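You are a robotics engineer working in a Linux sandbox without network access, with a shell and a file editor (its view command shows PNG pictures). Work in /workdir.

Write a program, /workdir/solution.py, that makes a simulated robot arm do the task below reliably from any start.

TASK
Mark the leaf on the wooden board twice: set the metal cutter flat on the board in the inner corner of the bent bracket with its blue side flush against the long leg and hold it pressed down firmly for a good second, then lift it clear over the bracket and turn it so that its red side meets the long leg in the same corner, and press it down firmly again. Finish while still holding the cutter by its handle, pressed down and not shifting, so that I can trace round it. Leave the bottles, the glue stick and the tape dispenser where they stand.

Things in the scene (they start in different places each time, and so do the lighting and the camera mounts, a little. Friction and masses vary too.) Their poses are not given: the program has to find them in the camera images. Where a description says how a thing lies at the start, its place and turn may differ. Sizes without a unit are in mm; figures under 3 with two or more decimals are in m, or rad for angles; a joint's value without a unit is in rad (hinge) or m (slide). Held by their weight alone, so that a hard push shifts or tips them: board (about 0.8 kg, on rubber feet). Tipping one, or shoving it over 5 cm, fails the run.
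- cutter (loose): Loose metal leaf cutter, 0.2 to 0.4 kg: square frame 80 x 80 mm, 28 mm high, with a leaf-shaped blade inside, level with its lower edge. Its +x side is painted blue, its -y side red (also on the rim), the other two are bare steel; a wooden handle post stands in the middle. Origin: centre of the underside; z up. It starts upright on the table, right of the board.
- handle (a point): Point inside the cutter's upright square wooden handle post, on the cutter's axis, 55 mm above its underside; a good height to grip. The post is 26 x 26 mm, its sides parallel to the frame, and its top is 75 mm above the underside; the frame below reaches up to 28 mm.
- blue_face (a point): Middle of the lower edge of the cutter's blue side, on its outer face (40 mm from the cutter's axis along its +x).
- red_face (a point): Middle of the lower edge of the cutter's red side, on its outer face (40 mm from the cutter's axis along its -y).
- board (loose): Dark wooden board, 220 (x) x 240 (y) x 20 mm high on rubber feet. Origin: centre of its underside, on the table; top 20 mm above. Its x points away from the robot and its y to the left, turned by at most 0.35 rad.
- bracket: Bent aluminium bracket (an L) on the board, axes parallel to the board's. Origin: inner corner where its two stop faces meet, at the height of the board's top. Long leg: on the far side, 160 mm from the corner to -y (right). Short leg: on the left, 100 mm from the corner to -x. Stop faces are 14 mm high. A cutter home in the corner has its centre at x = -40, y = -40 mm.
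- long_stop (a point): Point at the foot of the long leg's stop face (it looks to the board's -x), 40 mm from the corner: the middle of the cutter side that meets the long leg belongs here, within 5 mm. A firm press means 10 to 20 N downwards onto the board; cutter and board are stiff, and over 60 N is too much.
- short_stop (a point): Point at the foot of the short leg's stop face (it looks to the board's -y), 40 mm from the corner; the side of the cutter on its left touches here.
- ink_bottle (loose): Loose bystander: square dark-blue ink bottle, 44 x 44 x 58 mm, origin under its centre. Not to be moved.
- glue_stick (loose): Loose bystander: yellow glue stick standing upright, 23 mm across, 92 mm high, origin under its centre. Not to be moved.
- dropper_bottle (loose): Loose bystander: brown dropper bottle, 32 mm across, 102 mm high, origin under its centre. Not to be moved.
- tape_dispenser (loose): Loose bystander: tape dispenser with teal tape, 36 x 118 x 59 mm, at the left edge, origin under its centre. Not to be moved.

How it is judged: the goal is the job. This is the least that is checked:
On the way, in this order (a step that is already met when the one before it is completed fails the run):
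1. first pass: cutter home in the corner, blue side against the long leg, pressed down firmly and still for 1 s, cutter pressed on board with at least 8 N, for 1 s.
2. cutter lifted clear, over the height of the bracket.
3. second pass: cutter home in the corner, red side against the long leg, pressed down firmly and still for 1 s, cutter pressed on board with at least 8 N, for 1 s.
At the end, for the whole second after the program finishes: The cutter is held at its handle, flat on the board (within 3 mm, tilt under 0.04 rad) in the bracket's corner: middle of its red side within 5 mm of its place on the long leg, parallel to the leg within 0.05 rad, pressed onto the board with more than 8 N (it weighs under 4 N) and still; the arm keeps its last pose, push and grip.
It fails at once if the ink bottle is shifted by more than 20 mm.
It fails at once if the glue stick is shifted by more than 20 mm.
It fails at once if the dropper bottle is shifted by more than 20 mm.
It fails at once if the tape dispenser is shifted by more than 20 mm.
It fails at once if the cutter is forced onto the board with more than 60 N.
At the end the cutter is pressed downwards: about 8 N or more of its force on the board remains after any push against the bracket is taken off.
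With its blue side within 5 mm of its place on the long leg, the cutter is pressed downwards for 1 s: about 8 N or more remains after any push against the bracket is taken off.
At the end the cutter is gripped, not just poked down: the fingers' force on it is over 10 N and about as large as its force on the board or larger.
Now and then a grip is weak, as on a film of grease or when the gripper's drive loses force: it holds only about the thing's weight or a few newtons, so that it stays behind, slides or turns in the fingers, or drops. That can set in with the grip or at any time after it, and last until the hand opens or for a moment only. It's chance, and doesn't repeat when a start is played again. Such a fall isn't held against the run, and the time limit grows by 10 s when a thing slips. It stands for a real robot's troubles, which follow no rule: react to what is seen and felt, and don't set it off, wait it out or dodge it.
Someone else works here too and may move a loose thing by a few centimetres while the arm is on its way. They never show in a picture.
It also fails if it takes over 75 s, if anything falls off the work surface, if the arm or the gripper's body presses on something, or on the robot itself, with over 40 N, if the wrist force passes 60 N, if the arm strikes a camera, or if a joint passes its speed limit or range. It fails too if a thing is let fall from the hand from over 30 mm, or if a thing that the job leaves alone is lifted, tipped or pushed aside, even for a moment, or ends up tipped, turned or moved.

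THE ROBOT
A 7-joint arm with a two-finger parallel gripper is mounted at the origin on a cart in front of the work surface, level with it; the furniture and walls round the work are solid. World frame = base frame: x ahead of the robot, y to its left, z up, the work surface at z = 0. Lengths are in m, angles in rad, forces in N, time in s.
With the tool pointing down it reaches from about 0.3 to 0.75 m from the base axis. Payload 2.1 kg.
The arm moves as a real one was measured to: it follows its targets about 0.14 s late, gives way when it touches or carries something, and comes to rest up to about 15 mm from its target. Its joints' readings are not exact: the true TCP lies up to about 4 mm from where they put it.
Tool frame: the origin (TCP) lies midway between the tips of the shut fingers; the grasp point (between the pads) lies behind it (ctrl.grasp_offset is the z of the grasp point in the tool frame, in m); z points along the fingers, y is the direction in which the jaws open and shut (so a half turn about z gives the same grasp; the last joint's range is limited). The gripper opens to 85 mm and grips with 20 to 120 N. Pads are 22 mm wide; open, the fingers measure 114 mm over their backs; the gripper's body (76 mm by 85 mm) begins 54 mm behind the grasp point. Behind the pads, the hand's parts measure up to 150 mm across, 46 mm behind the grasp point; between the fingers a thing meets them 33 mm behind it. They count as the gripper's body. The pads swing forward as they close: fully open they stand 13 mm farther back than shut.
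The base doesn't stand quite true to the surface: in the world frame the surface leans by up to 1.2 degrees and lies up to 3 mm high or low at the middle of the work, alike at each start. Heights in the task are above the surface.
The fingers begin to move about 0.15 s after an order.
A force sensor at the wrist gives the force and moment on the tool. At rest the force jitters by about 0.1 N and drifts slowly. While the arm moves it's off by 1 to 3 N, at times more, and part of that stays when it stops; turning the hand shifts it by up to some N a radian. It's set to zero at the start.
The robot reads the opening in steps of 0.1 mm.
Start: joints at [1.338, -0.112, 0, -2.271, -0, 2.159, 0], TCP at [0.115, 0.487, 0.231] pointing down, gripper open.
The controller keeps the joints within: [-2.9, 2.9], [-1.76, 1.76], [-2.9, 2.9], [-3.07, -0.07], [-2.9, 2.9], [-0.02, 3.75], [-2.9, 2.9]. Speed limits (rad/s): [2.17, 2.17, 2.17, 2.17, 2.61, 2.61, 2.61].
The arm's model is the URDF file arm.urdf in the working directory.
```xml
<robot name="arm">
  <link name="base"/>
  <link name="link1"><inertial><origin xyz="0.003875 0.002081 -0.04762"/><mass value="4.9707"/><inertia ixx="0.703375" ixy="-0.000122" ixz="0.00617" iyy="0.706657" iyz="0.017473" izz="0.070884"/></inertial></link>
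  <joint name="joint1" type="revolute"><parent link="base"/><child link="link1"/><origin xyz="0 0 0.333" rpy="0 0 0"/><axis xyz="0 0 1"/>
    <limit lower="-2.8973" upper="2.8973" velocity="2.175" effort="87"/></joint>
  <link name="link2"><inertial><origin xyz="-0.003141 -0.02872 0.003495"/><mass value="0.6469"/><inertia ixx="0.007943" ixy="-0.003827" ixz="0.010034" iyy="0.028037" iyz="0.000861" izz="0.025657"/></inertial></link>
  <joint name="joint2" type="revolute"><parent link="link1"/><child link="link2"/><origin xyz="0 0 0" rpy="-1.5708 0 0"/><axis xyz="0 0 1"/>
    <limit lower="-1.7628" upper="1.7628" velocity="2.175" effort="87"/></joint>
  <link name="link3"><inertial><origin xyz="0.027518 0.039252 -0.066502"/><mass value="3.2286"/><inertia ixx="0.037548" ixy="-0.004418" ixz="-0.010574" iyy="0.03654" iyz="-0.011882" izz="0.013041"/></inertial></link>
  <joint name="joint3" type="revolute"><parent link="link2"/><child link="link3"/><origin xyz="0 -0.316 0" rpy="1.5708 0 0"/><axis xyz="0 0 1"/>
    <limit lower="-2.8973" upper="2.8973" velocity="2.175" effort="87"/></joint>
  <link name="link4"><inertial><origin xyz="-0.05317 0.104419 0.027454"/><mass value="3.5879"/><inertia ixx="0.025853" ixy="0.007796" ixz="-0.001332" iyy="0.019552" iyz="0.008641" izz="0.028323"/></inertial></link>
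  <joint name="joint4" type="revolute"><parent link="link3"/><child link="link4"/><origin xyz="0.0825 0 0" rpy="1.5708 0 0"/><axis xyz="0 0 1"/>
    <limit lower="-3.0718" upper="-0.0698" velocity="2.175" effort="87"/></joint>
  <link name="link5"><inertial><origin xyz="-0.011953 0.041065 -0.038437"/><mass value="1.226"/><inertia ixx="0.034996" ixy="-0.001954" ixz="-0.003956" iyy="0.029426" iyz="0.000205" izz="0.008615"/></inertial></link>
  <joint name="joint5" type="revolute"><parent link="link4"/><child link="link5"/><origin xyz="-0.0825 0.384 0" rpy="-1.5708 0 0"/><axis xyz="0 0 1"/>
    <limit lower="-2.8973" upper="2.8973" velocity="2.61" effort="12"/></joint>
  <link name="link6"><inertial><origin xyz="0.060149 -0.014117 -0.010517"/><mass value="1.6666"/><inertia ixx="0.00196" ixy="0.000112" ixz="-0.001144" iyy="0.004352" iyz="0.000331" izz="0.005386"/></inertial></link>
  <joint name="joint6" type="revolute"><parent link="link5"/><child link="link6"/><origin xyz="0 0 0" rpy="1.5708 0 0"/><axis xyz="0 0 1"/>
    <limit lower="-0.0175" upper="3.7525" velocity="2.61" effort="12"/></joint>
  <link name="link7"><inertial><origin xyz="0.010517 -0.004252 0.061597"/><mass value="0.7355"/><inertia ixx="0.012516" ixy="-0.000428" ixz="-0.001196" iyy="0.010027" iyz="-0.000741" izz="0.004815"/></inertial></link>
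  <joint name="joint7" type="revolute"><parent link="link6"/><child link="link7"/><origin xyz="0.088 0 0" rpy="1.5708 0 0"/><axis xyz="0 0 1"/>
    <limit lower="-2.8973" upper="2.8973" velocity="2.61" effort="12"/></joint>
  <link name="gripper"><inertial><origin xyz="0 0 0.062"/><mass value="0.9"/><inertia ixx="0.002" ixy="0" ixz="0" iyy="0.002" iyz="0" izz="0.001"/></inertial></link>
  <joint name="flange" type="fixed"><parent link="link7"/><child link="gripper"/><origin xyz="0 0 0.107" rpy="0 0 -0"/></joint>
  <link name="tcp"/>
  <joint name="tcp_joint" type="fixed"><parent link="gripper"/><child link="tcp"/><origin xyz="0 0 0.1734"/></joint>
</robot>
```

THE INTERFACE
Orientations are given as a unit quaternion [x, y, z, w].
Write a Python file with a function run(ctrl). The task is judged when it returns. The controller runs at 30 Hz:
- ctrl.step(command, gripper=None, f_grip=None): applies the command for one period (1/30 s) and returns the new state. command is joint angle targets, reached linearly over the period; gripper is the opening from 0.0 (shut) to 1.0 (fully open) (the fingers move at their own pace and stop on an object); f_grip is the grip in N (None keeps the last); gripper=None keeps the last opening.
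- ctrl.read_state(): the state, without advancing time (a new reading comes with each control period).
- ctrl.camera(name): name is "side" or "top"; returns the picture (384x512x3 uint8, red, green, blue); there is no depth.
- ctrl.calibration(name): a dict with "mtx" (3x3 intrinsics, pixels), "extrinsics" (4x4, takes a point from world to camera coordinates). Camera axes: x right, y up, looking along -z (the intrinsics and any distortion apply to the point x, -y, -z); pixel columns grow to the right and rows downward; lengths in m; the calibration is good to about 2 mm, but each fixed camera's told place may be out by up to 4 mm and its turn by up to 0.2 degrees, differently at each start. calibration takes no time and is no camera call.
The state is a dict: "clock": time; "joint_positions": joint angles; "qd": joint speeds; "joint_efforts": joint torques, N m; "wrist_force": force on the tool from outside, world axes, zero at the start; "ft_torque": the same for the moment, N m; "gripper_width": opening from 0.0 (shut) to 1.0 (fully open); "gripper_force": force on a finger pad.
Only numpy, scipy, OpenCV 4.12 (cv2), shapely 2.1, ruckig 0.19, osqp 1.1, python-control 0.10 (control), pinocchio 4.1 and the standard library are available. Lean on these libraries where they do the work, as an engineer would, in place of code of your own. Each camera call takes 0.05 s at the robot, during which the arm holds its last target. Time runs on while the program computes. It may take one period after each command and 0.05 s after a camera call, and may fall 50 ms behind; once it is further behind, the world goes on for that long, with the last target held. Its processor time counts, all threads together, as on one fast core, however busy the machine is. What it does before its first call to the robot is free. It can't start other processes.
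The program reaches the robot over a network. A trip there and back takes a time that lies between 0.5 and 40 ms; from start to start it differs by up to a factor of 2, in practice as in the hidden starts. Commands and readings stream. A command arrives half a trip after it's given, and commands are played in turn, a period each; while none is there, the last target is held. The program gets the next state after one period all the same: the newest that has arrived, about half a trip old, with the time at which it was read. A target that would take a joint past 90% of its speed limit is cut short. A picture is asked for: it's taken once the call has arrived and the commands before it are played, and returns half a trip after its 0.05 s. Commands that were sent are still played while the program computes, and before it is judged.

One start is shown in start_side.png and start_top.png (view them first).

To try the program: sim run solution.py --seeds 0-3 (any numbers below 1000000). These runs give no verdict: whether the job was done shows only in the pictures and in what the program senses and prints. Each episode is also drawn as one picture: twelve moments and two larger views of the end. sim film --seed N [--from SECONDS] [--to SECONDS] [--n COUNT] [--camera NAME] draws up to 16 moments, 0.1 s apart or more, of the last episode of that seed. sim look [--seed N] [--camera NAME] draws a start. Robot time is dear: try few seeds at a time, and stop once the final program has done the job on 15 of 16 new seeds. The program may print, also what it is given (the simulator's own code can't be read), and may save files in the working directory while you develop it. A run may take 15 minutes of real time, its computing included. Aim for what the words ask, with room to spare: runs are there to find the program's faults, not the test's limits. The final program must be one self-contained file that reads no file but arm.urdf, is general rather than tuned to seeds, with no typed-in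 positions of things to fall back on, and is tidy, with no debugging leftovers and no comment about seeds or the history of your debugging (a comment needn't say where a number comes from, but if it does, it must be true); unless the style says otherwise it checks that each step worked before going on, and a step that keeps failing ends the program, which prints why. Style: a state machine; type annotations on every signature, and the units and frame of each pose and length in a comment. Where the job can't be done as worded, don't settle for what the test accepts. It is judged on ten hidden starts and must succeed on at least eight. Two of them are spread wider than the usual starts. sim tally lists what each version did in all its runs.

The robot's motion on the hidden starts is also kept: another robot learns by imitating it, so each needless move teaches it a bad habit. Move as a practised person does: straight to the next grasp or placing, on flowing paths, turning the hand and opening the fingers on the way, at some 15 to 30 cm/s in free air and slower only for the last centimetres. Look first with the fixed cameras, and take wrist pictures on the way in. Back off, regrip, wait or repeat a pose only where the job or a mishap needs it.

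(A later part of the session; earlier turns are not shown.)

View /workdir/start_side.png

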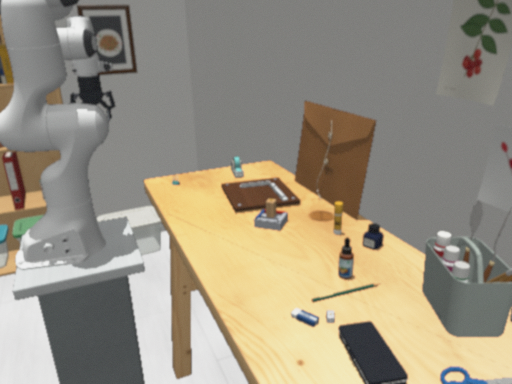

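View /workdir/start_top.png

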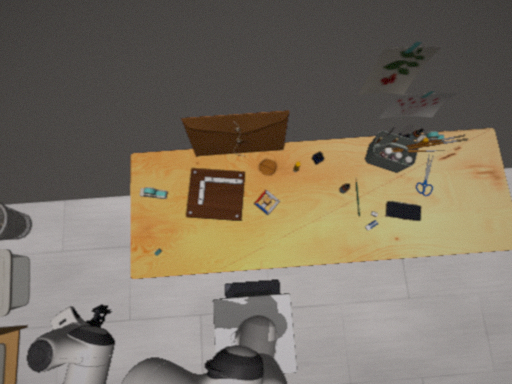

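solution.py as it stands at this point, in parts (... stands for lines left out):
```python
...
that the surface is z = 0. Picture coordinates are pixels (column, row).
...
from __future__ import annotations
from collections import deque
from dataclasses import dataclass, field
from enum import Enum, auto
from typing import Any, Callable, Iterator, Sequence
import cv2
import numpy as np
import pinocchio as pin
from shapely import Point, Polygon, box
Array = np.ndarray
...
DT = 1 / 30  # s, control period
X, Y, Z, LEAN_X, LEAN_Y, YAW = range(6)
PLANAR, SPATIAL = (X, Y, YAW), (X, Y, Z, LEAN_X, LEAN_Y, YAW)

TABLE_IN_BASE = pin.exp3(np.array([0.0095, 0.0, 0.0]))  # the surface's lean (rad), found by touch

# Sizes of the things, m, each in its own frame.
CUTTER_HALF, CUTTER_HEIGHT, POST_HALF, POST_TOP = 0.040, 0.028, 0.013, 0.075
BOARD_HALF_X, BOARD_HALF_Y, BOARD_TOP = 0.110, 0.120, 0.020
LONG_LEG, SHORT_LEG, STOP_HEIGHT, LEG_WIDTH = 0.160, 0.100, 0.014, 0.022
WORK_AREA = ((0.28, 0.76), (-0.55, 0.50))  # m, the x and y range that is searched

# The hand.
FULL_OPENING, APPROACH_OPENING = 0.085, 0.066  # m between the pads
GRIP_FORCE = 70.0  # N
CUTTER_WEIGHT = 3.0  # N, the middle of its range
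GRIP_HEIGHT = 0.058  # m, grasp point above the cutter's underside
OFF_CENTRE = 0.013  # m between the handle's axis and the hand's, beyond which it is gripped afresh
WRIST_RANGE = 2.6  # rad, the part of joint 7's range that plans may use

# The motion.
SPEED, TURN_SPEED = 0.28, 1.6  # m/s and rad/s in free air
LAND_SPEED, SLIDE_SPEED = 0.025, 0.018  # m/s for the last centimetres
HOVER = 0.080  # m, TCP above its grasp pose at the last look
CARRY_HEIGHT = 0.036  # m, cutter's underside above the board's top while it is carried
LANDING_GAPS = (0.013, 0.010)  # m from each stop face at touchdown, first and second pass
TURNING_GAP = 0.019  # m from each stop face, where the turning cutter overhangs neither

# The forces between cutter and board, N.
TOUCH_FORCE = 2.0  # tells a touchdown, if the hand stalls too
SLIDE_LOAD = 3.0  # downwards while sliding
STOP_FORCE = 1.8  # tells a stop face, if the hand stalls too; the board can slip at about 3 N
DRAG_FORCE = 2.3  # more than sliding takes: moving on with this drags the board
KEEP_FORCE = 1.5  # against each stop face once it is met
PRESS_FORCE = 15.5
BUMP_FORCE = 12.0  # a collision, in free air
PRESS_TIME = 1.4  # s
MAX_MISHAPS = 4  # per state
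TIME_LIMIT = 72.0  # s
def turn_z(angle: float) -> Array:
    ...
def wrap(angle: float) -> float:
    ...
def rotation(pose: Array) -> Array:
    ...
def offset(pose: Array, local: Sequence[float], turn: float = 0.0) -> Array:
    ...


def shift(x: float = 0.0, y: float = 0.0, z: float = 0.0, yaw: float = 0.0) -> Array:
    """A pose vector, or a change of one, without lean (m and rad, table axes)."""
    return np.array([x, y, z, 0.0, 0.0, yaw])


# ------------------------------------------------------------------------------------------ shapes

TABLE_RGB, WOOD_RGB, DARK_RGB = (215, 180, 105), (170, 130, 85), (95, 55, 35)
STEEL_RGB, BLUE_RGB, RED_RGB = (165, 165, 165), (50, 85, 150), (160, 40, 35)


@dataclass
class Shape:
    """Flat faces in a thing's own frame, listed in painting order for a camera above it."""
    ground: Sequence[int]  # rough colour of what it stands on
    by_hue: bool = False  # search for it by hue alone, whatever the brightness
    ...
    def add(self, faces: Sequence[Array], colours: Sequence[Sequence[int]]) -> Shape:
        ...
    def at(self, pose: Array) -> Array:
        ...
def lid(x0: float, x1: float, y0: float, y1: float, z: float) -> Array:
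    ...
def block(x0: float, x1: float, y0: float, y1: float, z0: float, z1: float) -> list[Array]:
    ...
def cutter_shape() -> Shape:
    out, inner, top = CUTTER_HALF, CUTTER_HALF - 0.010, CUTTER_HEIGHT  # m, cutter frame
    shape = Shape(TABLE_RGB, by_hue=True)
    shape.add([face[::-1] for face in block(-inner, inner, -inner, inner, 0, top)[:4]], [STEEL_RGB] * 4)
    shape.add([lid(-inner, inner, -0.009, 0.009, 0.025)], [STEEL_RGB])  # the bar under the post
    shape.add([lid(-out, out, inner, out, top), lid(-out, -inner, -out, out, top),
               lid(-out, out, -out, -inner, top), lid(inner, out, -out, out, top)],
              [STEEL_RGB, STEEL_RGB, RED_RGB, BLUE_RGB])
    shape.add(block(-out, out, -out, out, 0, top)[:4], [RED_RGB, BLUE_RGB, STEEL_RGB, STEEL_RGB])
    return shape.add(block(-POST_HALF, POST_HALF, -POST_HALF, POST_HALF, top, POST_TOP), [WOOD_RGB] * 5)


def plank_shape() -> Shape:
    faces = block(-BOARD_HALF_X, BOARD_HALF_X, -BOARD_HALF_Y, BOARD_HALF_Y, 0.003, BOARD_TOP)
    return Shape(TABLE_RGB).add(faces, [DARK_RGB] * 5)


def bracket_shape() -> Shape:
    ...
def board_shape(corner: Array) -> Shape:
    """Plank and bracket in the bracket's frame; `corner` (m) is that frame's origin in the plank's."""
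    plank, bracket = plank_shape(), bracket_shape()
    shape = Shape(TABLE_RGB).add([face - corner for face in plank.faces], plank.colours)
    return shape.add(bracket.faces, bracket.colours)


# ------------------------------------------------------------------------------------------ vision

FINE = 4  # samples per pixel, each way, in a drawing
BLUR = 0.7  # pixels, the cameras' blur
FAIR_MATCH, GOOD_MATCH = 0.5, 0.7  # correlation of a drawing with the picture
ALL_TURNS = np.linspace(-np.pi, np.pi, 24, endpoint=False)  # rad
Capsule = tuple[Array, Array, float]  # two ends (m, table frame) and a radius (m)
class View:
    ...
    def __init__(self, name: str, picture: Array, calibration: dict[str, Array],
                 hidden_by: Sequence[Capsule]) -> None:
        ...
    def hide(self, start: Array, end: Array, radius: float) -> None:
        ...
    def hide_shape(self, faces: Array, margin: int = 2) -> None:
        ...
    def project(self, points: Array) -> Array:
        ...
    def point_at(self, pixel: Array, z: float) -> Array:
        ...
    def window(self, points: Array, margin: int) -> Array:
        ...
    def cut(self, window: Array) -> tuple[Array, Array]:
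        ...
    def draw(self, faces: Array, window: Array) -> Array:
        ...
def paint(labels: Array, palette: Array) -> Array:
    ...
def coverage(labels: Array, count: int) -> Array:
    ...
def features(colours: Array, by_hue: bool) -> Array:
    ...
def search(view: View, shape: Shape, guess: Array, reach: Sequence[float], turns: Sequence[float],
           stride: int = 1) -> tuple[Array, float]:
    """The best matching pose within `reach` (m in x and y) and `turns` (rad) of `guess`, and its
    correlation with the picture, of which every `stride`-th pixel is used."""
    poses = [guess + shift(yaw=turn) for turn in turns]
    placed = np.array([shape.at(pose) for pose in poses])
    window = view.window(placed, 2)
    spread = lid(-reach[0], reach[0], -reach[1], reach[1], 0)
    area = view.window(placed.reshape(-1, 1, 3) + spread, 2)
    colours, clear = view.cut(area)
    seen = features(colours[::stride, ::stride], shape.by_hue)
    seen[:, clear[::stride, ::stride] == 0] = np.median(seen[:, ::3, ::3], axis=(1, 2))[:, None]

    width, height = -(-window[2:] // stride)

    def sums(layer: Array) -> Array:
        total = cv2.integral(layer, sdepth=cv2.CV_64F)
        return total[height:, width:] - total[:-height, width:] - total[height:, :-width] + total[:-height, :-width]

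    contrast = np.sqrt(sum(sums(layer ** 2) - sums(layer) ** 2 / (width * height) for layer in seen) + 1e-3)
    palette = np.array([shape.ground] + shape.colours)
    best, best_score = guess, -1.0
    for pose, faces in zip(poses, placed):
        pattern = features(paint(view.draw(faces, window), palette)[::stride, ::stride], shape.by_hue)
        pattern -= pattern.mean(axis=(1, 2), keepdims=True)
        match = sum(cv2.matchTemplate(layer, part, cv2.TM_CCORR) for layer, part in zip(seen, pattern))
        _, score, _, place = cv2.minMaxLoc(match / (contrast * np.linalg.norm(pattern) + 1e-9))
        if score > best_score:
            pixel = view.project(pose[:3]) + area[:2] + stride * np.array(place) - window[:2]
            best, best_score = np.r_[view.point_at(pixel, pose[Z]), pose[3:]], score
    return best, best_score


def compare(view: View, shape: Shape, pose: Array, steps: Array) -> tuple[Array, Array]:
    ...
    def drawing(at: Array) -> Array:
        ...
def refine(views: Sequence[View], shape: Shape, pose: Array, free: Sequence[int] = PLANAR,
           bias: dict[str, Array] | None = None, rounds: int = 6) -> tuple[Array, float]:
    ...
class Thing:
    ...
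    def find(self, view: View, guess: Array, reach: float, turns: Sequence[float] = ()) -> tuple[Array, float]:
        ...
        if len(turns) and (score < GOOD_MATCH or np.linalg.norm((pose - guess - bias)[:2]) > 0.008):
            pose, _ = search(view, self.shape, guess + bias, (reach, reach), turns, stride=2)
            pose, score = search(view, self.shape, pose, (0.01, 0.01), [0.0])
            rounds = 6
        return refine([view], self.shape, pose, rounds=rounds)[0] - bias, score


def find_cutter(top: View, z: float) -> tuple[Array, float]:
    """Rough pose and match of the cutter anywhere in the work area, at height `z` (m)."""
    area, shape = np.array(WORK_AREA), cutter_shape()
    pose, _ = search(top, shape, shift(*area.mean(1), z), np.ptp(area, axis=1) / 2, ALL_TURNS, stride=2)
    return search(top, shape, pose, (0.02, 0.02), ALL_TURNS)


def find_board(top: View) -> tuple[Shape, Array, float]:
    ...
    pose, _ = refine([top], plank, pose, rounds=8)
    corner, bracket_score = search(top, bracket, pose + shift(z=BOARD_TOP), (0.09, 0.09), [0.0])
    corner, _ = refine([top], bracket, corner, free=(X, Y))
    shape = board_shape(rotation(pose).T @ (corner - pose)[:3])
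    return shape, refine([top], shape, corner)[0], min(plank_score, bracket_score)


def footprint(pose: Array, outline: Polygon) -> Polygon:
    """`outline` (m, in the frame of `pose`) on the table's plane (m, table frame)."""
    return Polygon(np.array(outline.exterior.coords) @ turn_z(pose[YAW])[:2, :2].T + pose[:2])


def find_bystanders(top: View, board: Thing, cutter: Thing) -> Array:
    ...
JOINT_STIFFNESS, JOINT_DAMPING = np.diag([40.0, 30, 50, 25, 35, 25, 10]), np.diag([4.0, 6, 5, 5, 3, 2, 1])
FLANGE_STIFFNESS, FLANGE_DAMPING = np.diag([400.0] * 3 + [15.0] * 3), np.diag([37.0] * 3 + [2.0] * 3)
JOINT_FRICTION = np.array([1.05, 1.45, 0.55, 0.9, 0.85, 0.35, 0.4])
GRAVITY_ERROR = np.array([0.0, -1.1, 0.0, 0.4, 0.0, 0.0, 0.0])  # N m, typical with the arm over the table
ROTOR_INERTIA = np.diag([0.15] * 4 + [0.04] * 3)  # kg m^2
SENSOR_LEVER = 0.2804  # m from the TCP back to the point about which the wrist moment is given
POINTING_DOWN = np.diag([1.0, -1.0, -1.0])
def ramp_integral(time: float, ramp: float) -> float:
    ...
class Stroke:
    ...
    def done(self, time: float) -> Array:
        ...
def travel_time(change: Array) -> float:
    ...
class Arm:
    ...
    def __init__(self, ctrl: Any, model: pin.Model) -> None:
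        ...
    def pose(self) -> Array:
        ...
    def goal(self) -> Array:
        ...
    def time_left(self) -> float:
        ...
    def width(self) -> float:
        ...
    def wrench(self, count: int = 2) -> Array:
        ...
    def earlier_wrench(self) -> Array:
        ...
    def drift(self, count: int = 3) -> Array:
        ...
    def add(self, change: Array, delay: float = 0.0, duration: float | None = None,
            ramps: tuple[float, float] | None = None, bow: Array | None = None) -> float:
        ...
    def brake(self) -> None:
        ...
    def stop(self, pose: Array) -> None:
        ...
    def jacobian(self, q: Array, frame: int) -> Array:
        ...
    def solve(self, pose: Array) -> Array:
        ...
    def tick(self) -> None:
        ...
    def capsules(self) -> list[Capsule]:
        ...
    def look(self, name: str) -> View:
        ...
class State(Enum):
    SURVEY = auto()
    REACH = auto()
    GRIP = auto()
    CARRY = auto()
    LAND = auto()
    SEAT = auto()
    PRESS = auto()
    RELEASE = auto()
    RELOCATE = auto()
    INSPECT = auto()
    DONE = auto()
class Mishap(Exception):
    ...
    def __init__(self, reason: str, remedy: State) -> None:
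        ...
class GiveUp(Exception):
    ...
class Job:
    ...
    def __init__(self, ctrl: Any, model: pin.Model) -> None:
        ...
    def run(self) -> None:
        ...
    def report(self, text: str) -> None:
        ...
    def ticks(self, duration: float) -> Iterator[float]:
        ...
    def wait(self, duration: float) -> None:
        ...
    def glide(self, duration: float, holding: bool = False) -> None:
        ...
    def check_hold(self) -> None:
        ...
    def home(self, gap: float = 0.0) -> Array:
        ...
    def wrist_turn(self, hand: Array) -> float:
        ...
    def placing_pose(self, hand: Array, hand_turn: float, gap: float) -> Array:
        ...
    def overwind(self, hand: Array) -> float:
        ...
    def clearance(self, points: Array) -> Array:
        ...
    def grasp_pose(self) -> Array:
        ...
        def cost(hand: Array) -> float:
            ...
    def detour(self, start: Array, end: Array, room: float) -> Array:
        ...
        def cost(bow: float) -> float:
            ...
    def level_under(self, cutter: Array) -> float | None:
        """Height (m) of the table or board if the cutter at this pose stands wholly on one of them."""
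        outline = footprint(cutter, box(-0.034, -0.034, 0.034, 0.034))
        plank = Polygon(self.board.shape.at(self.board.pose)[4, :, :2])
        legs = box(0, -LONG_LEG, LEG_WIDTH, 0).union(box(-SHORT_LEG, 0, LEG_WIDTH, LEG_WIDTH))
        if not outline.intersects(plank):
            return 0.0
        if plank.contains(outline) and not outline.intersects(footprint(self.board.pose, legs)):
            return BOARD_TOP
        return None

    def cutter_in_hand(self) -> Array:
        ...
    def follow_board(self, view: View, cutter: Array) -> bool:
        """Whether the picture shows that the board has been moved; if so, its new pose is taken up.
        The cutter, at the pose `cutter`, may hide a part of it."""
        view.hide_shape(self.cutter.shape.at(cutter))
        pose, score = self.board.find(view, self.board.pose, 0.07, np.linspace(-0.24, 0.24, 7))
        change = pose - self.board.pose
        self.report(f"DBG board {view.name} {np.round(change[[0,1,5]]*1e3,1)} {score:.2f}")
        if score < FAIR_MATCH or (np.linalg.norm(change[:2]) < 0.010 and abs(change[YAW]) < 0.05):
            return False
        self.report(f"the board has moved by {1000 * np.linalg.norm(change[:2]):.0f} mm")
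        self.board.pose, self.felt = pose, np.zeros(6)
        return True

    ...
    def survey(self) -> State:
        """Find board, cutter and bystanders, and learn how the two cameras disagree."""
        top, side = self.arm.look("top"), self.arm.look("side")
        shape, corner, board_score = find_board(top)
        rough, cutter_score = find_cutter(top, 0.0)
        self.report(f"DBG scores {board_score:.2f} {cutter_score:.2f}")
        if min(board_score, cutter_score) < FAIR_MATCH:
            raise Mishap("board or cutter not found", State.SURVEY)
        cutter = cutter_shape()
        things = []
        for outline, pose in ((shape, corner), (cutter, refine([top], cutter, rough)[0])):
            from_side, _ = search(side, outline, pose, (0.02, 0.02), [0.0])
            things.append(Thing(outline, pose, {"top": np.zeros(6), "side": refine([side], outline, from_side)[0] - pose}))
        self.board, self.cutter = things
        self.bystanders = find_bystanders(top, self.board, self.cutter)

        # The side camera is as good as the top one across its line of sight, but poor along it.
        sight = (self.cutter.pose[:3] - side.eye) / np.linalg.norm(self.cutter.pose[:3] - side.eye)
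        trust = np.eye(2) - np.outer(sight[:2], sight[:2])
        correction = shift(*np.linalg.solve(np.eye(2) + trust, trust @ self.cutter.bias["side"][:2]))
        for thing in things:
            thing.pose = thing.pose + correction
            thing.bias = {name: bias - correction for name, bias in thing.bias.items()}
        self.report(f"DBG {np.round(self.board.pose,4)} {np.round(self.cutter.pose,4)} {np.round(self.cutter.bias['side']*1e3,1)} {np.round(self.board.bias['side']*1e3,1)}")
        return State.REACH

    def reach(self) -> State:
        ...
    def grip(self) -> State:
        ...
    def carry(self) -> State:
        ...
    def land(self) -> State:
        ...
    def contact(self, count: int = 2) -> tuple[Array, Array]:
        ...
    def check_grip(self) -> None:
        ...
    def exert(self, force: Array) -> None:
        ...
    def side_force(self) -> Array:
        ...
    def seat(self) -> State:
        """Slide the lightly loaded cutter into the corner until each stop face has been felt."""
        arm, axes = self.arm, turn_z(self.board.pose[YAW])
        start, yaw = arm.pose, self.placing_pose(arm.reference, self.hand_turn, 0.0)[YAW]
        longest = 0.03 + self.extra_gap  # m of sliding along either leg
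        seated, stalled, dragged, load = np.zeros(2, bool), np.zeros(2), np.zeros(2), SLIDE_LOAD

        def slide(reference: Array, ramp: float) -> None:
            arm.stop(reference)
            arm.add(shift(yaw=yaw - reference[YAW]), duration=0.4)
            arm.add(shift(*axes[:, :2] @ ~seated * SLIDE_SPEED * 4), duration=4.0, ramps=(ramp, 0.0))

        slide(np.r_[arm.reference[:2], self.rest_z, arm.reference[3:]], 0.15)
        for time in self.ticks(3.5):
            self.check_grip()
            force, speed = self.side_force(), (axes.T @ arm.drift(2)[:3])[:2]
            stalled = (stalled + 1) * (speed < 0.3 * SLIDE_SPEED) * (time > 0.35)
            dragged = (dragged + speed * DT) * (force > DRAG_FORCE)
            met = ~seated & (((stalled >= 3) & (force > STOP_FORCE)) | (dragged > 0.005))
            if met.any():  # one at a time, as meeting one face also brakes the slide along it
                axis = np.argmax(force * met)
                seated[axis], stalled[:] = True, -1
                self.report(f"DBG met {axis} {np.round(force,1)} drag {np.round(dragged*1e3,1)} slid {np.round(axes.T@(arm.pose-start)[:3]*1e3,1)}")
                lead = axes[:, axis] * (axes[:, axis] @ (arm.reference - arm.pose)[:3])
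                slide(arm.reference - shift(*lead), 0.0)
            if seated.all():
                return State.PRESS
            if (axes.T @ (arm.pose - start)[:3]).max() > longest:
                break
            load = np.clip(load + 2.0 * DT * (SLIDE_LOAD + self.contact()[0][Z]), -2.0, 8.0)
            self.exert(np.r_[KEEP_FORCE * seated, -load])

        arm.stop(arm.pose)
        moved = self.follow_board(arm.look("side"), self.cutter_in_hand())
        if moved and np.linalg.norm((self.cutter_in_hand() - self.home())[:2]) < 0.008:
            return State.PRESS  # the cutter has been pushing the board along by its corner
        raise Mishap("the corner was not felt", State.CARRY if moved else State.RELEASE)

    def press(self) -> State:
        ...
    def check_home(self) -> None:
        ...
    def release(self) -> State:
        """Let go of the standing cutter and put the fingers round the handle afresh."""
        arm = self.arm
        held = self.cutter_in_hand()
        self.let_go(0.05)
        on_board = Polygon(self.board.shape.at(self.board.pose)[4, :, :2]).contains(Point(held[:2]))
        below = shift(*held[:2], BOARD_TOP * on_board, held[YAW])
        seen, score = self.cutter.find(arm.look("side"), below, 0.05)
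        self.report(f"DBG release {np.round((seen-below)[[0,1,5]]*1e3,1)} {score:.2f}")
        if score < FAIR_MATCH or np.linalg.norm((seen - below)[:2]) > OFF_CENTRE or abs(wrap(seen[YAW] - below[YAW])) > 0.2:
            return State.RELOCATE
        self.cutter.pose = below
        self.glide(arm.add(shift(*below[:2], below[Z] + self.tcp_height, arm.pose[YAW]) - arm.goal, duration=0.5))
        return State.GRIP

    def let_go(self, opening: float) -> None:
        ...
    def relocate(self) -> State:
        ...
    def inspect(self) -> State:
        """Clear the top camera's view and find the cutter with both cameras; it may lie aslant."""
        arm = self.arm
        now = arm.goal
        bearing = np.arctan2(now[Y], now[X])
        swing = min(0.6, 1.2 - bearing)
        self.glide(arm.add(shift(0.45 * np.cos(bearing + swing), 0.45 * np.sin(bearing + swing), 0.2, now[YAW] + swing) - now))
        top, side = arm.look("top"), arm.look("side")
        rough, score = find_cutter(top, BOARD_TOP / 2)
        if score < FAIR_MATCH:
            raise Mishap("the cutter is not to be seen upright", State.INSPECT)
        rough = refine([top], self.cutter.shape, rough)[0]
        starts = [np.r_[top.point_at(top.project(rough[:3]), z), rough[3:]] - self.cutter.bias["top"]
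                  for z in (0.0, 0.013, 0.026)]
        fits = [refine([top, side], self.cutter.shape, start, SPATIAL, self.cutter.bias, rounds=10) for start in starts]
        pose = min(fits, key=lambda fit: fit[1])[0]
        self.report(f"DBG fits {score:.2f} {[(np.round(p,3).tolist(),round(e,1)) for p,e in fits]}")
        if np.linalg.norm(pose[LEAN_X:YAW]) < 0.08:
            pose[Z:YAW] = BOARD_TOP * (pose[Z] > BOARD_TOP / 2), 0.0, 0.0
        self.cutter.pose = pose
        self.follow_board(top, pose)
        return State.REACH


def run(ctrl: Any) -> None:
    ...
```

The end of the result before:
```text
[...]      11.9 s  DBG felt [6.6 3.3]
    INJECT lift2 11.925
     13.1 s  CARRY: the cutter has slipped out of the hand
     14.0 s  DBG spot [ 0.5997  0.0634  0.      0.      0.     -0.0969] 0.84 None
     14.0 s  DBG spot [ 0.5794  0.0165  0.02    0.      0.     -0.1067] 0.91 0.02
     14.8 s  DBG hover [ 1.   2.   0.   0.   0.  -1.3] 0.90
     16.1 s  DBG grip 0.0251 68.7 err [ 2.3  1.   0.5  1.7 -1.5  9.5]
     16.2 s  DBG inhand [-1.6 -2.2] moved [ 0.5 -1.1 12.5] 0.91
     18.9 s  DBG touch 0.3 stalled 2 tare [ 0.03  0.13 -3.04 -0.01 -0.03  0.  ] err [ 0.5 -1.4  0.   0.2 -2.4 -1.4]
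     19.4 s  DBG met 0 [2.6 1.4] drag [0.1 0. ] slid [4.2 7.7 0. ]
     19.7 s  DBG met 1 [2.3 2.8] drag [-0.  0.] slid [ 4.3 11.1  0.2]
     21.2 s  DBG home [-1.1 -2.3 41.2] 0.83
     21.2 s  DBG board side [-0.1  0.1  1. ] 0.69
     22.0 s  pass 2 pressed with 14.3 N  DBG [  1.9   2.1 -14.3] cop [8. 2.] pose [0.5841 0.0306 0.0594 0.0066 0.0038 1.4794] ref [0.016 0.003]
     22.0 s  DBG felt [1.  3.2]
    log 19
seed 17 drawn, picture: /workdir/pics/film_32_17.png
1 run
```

```bash
cd /workdir; cat > sv.py <<'E'
import sys,pickle,numpy as np,cv2,solution as S,pinocchio as pin
P=[]
for n in sys.argv[1:]:
    L,I=pickle.load(open(f'data/r{int(n):03d}.pkl','rb'))
    class C:
        grasp_offset=-.0187
        def read_state(s):return I[0][3]
        def camera(s,k):return I[k=='side'][1]
        def calibration(s,k):return I[k=='side'][2]
    j=S.Job(C(),pin.buildModelFromUrdf('arm.urdf'));j.survey();row=[];print(j.board.shape.faces[4][0]+[.11,.12,0])
    for nm,im,cal,st in I[:2]+[i for i in I[2:] if i[0]=='top'][:1]:
        v=S.View(nm,im,cal,[]);w=cv2.resize(im,None,fx=6,fy=6,interpolation=cv2.INTER_CUBIC)
        for f in j.board.shape.at(j.board.pose+j.board.bias[nm])[[4,9,14]]: cv2.polylines(w,[((v.project(f)+.5)*6).astype(np.int32)],True,(0,255,0),1)
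        u=v.project(S.offset(j.board.pose,(-.04,-.05,0))[:3]);row.append(cv2.getRectSubPix(w,(560,520),(6*u[0],6*u[1])))
    P.append(np.hstack(row))
cv2.imwrite('s.png',np.vstack(P)[...,::-1])
E
python sv.py 18 19 4
```

View /workdir/s.png

```text
  0.1 s  DBG scores 0.61 0.86
  0.1 s  DBG [ 0.6665  0.0604  0.02    0.      0.     -0.1102] [ 0.4017 -0.2556  0.      0.      0.      1.7915] [ 0.8 -1.2  0.   0.   0.  -7.6] [ 6.2 -0.7  0.   0.   0.   0.1]
[-6.19973679e-02 -5.01700134e-02 -1.73472348e-17]
  0.1 s  DBG scores 0.71 0.89
  0.1 s  DBG [ 0.6265  0.0635  0.02    0.      0.     -0.0926] [ 0.5391 -0.3003  0.      0.      0.     -2.9479] [-1.2 -5.7  0.   0.   0.  -9.6] [-3.5 -7.   0.   0.   0.  -8.5]
[-5.09782126e-02 -4.96560991e-02 -1.73472348e-17]
  0.1 s  DBG scores 0.79 0.82
  0.1 s  DBG [ 0.6649  0.1664  0.02    0.      0.     -0.2866] [ 0.4317 -0.1303  0.      0.      0.      0.3587] [-0.8  5.9  0.   0.   0.   2.6] [ 0.8  5.4  0.   0.   0.  -1.1]
[-5.01821182e-02 -5.26619544e-02 -1.73472348e-17]
```

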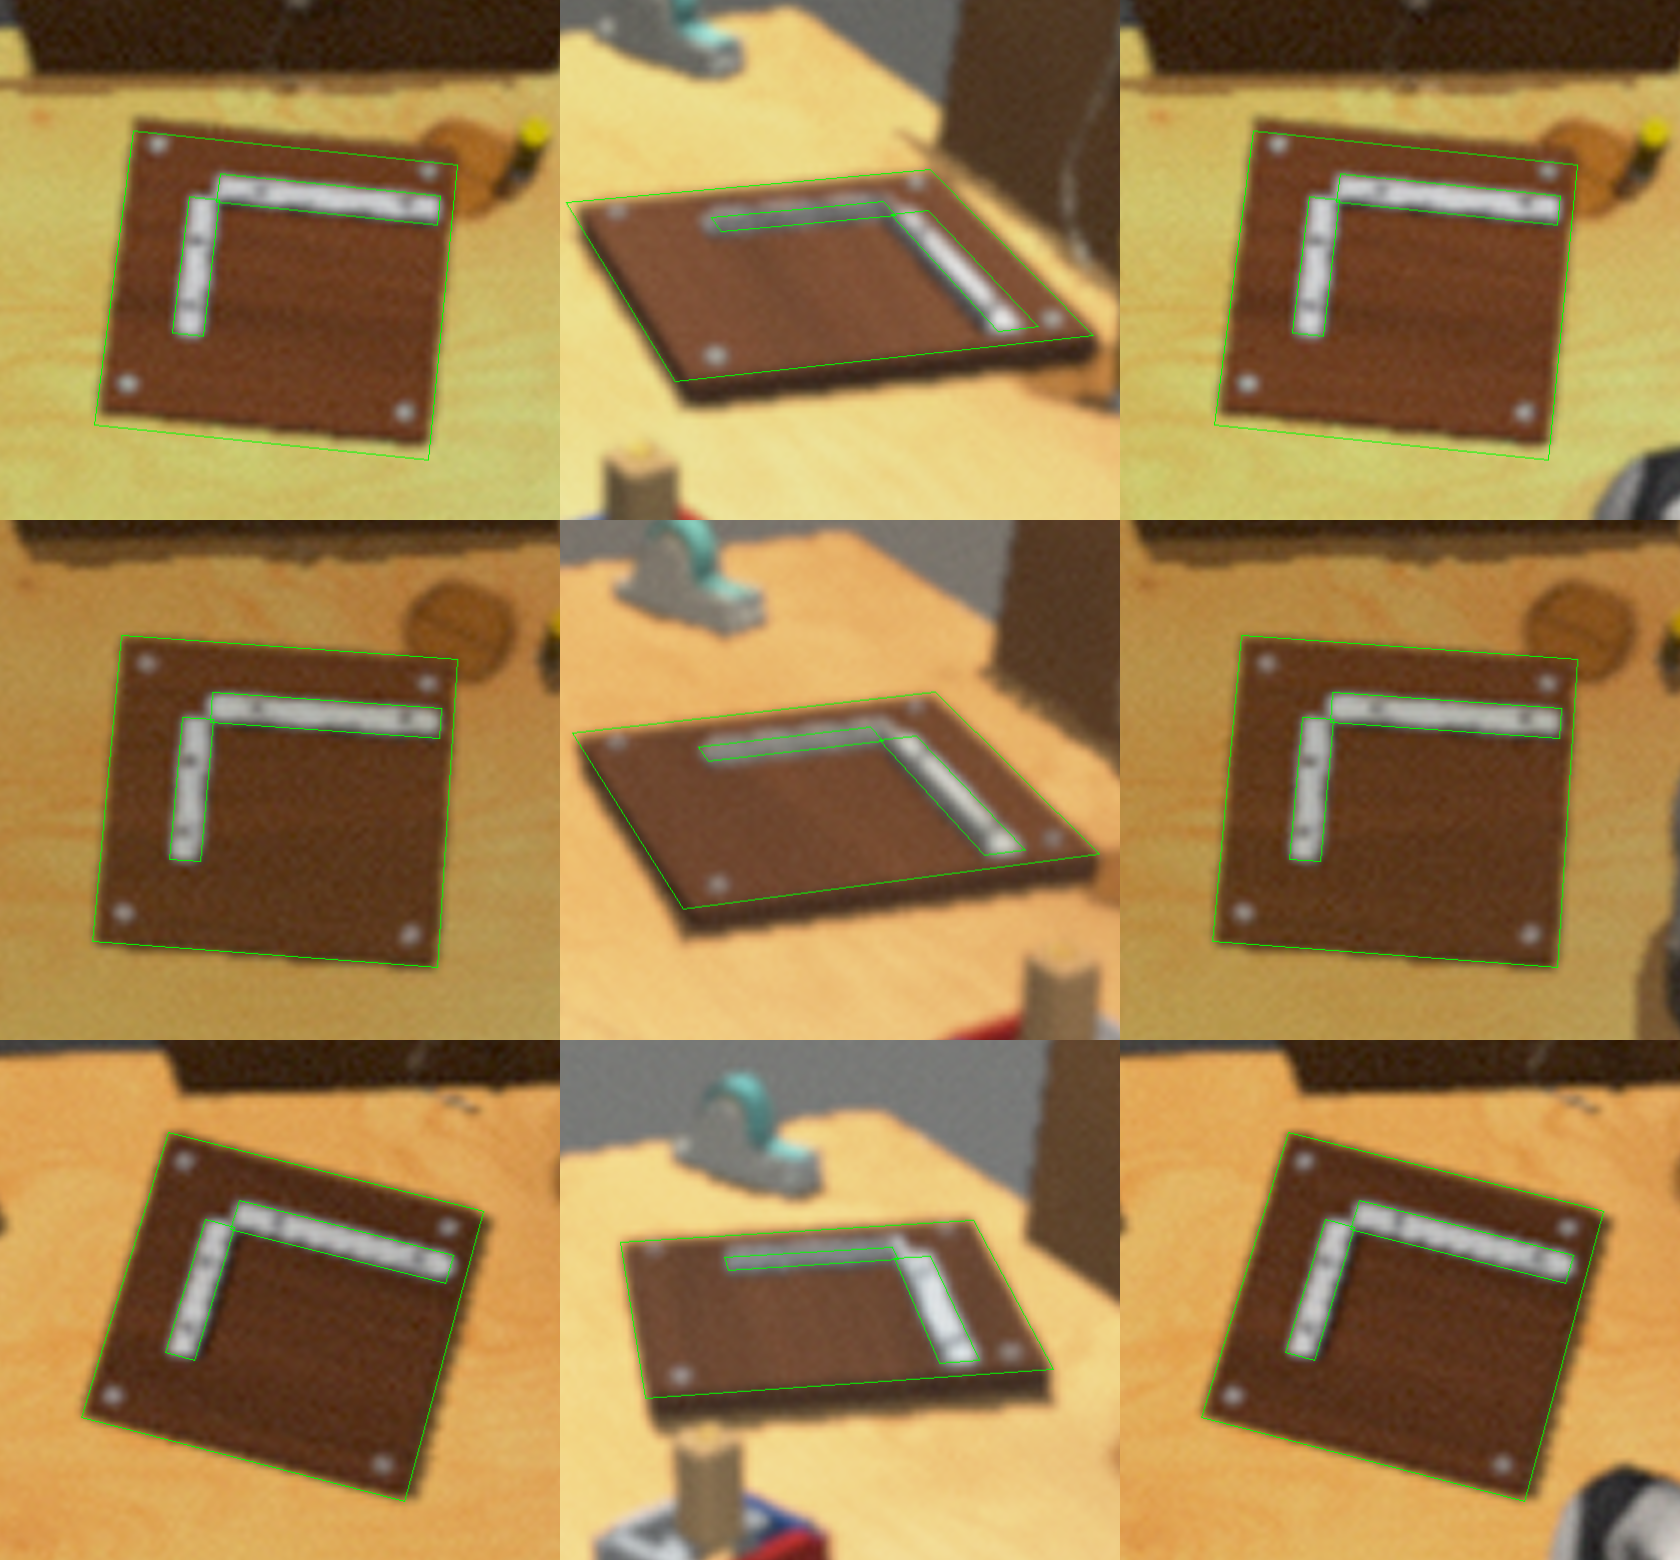

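```bash
cd /workdir; python - <<'E'
s=open('solution.py').read()
def R(a,b):
    global s
    assert s.count(a)==1,a
    s=s.replace(a,b)
def B(a,b,new):
    global s
    i=s.index(a);j=s.index(b,i);s=s[:i]+new+s[j:]
B("def plank_shape","# -----------",'''def board_shape() -> Shape:
    """The board with its bracket, in the bracket's frame."""
    x0, y0, x1, y1 = PLANK.bounds
    shape = Shape().add(block(x0, x1, y0, y1, 0.003 - BOARD_TOP, 0), [DARK_RGB] * 5)
    for width, height in ((LEG_WIDTH, 0.003), (0.004, STOP_HEIGHT)):  # m: flat flange, upright wall
        shape.add(block(0, width, -LONG_LEG, 0.002, 0, height), [STEEL_RGB] * 5)
        shape.add(block(-SHORT_LEG, 0.002, 0, width, 0, height), [STEEL_RGB] * 5)
    return shape


CUTTER, BOARD = cutter_shape(), board_shape()


''')
R('''    ground: Sequence[int]  # rough colour of what it stands on
''','')
R("Shape(TABLE_RGB, by_hue=True)","Shape(by_hue=True)")
R("[shape.ground]","[TABLE_RGB]")
B("BOARD_HALF_X, BOARD","WORK_AREA",'''BOARD_TOP, LONG_LEG, SHORT_LEG, STOP_HEIGHT, LEG_WIDTH = 0.020, 0.160, 0.100, 0.014, 0.022
PLANK = box(-0.160, -0.170, 0.060, 0.070)  # the board's outline in the bracket's frame
LEGS = box(0, -LONG_LEG, LEG_WIDTH, 0).union(box(-SHORT_LEG, 0, 0, LEG_WIDTH))  # the bracket's, likewise
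''')
B("def find_cutter","def footprint",'''def find_anywhere(top: View, shape: Shape, z: float, turns: Array) -> tuple[Array, float]:
    """Pose and match of a thing at height `z` (m) and one of `turns` (rad) in the whole work area."""
    area = np.array(WORK_AREA)
    pose, _ = search(top, shape, shift(*area.mean(1), z), np.ptp(area, axis=1) / 2, turns, stride=2)
    pose, score = search(top, shape, shift(*pose[:3]), (0.02, 0.02), turns)
    return refine([top], shape, pose, rounds=8)[0], score


''')
B('''        shape, corner, board_score = find_board(top)''','''            from_side''','''        corner, board_score = find_anywhere(top, BOARD, BOARD_TOP, np.linspace(-0.54, 0.54, 13))
        cutter, cutter_score = find_anywhere(top, CUTTER, 0.0, ALL_TURNS)
        self.report(f"DBG scores {board_score:.2f} {cutter_score:.2f}")
        if min(board_score, cutter_score) < FAIR_MATCH:
            raise Mishap("board or cutter not found", State.SURVEY)
        things = []
        for outline, pose in ((BOARD, corner), (CUTTER, cutter)):
''')
R("find_cutter(top, BOARD_TOP / 2)","find_anywhere(top, CUTTER, BOARD_TOP / 2, ALL_TURNS)")
R("        rough = refine([top], self.cutter.shape, rough)[0]\n","")
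s=s.replace("self.cutter.shape","CUTTER")
B("        outline = footprint(cutter","        if not outline.intersects(plank)",'''        outline = footprint(cutter, box(-0.034, -0.034, 0.034, 0.034))  # m, less the camera's error
        plank = footprint(self.board.pose, PLANK)
''')
R("footprint(self.board.pose, legs))","footprint(self.board.pose, LEGS))")
R("LEGS = box(0, -LONG_LEG, LEG_WIDTH, 0).union(box(-SHORT_LEG, 0, 0, LEG_WIDTH))","LEGS = box(0, -LONG_LEG, LEG_WIDTH, 0).union(box(-SHORT_LEG, 0, LEG_WIDTH, LEG_WIDTH))")
R("Polygon(self.board.shape.at(self.board.pose)[4, :, :2]).contains","footprint(self.board.pose, PLANK).contains")
R("LANDING_GAPS = (0.013, 0.010)","LANDING_GAPS = (0.014, 0.012)")
R("longest = 0.03 +","longest = 0.032 +")
open('solution.py','w').write(s)
E
mkdir -p looks; for i in $(seq 100 179); do p=$(sim look --seed $i --camera top | sed 's/picture: //'); mv $p looks/$i.png; done
cat > lk.py <<'E'
import glob,pickle,cv2,numpy as np,solution as S
np.set_printoptions(precision=3,suppress=True,linewidth=200)
cal=pickle.load(open('data/g01.pkl','rb'))['top_cal'];P=[];R=[]
for f in sorted(glob.glob('looks/*.png')):
    im=cv2.imread(f)[...,::-1].copy();v=S.View('top',im,cal,[])
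    b,sb=S.find_anywhere(v,S.BOARD,.02,np.linspace(-.54,.54,13));c,sc=S.find_anywhere(v,S.CUTTER,0,S.ALL_TURNS)
    by=S.find_bystanders(v,S.Thing(S.BOARD,b,{}),S.Thing(S.CUTTER,c,{}))
    R.append([sb,sc,*b[[0,1,5]],*c[:2],np.linalg.norm(by-c[:2],axis=1).min()])
    w=cv2.resize(im,None,fx=3,fy=3,interpolation=cv2.INTER_CUBIC)
    for f_,col in [(S.BOARD.at(b)[4],(0,255,0)),(S.CUTTER.at(c)[8],(0,255,255))]: cv2.polylines(w,[((v.project(f_)+.5)*3).astype(np.int32)],True,col,2)
    for p in v.project(np.c_[by,np.full(len(by),.05)]): cv2.circle(w,((p+.5)*3).astype(int).tolist(),1,(255,0,255),-1)
    P.append(cv2.resize(w[420:730,480:1140],None,fx=.6,fy=.6,interpolation=cv2.INTER_AREA))
R=np.array(R);print(im.shape);print(R.min(0),R.max(0),np.sort(R[:,0])[:5],np.sort(R[:,1])[:5],sep='\n')
o=np.argsort(np.minimum(R[:,0],R[:,1]))[:32]
cv2.imwrite('s.png',np.vstack([np.hstack([P[k] for k in o[i:i+4]]) for i in range(0,32,4)])[...,::-1])
E
python lk.py; OMP_NUM_THREADS=1 python sv.py 18 | head -3; python lk.py >/dev/null
```

View /workdir/s.png

```text
(384, 512, 3)
[ 0.57   0.768  0.449  0.024 -0.341  0.317 -0.395  0.068]
[ 0.969  0.914  0.67   0.29   0.546  0.617 -0.081  0.321]
[0.57  0.598 0.599 0.6   0.633]
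[0.768 0.771 0.776 0.781 0.799]
  0.1 s  DBG scores 0.57 0.86
  0.1 s  DBG [0.617  0.0851 0.02   0.     0.     0.5146] [ 0.4017 -0.2556  0.      0.      0.      1.7915] [ 0.8 -1.2  0.   0.   0.  -7.6] [ -9.7  -0.3   0.    0.    0.  -70. ]
[-0.05 -0.05  0.  ]
```

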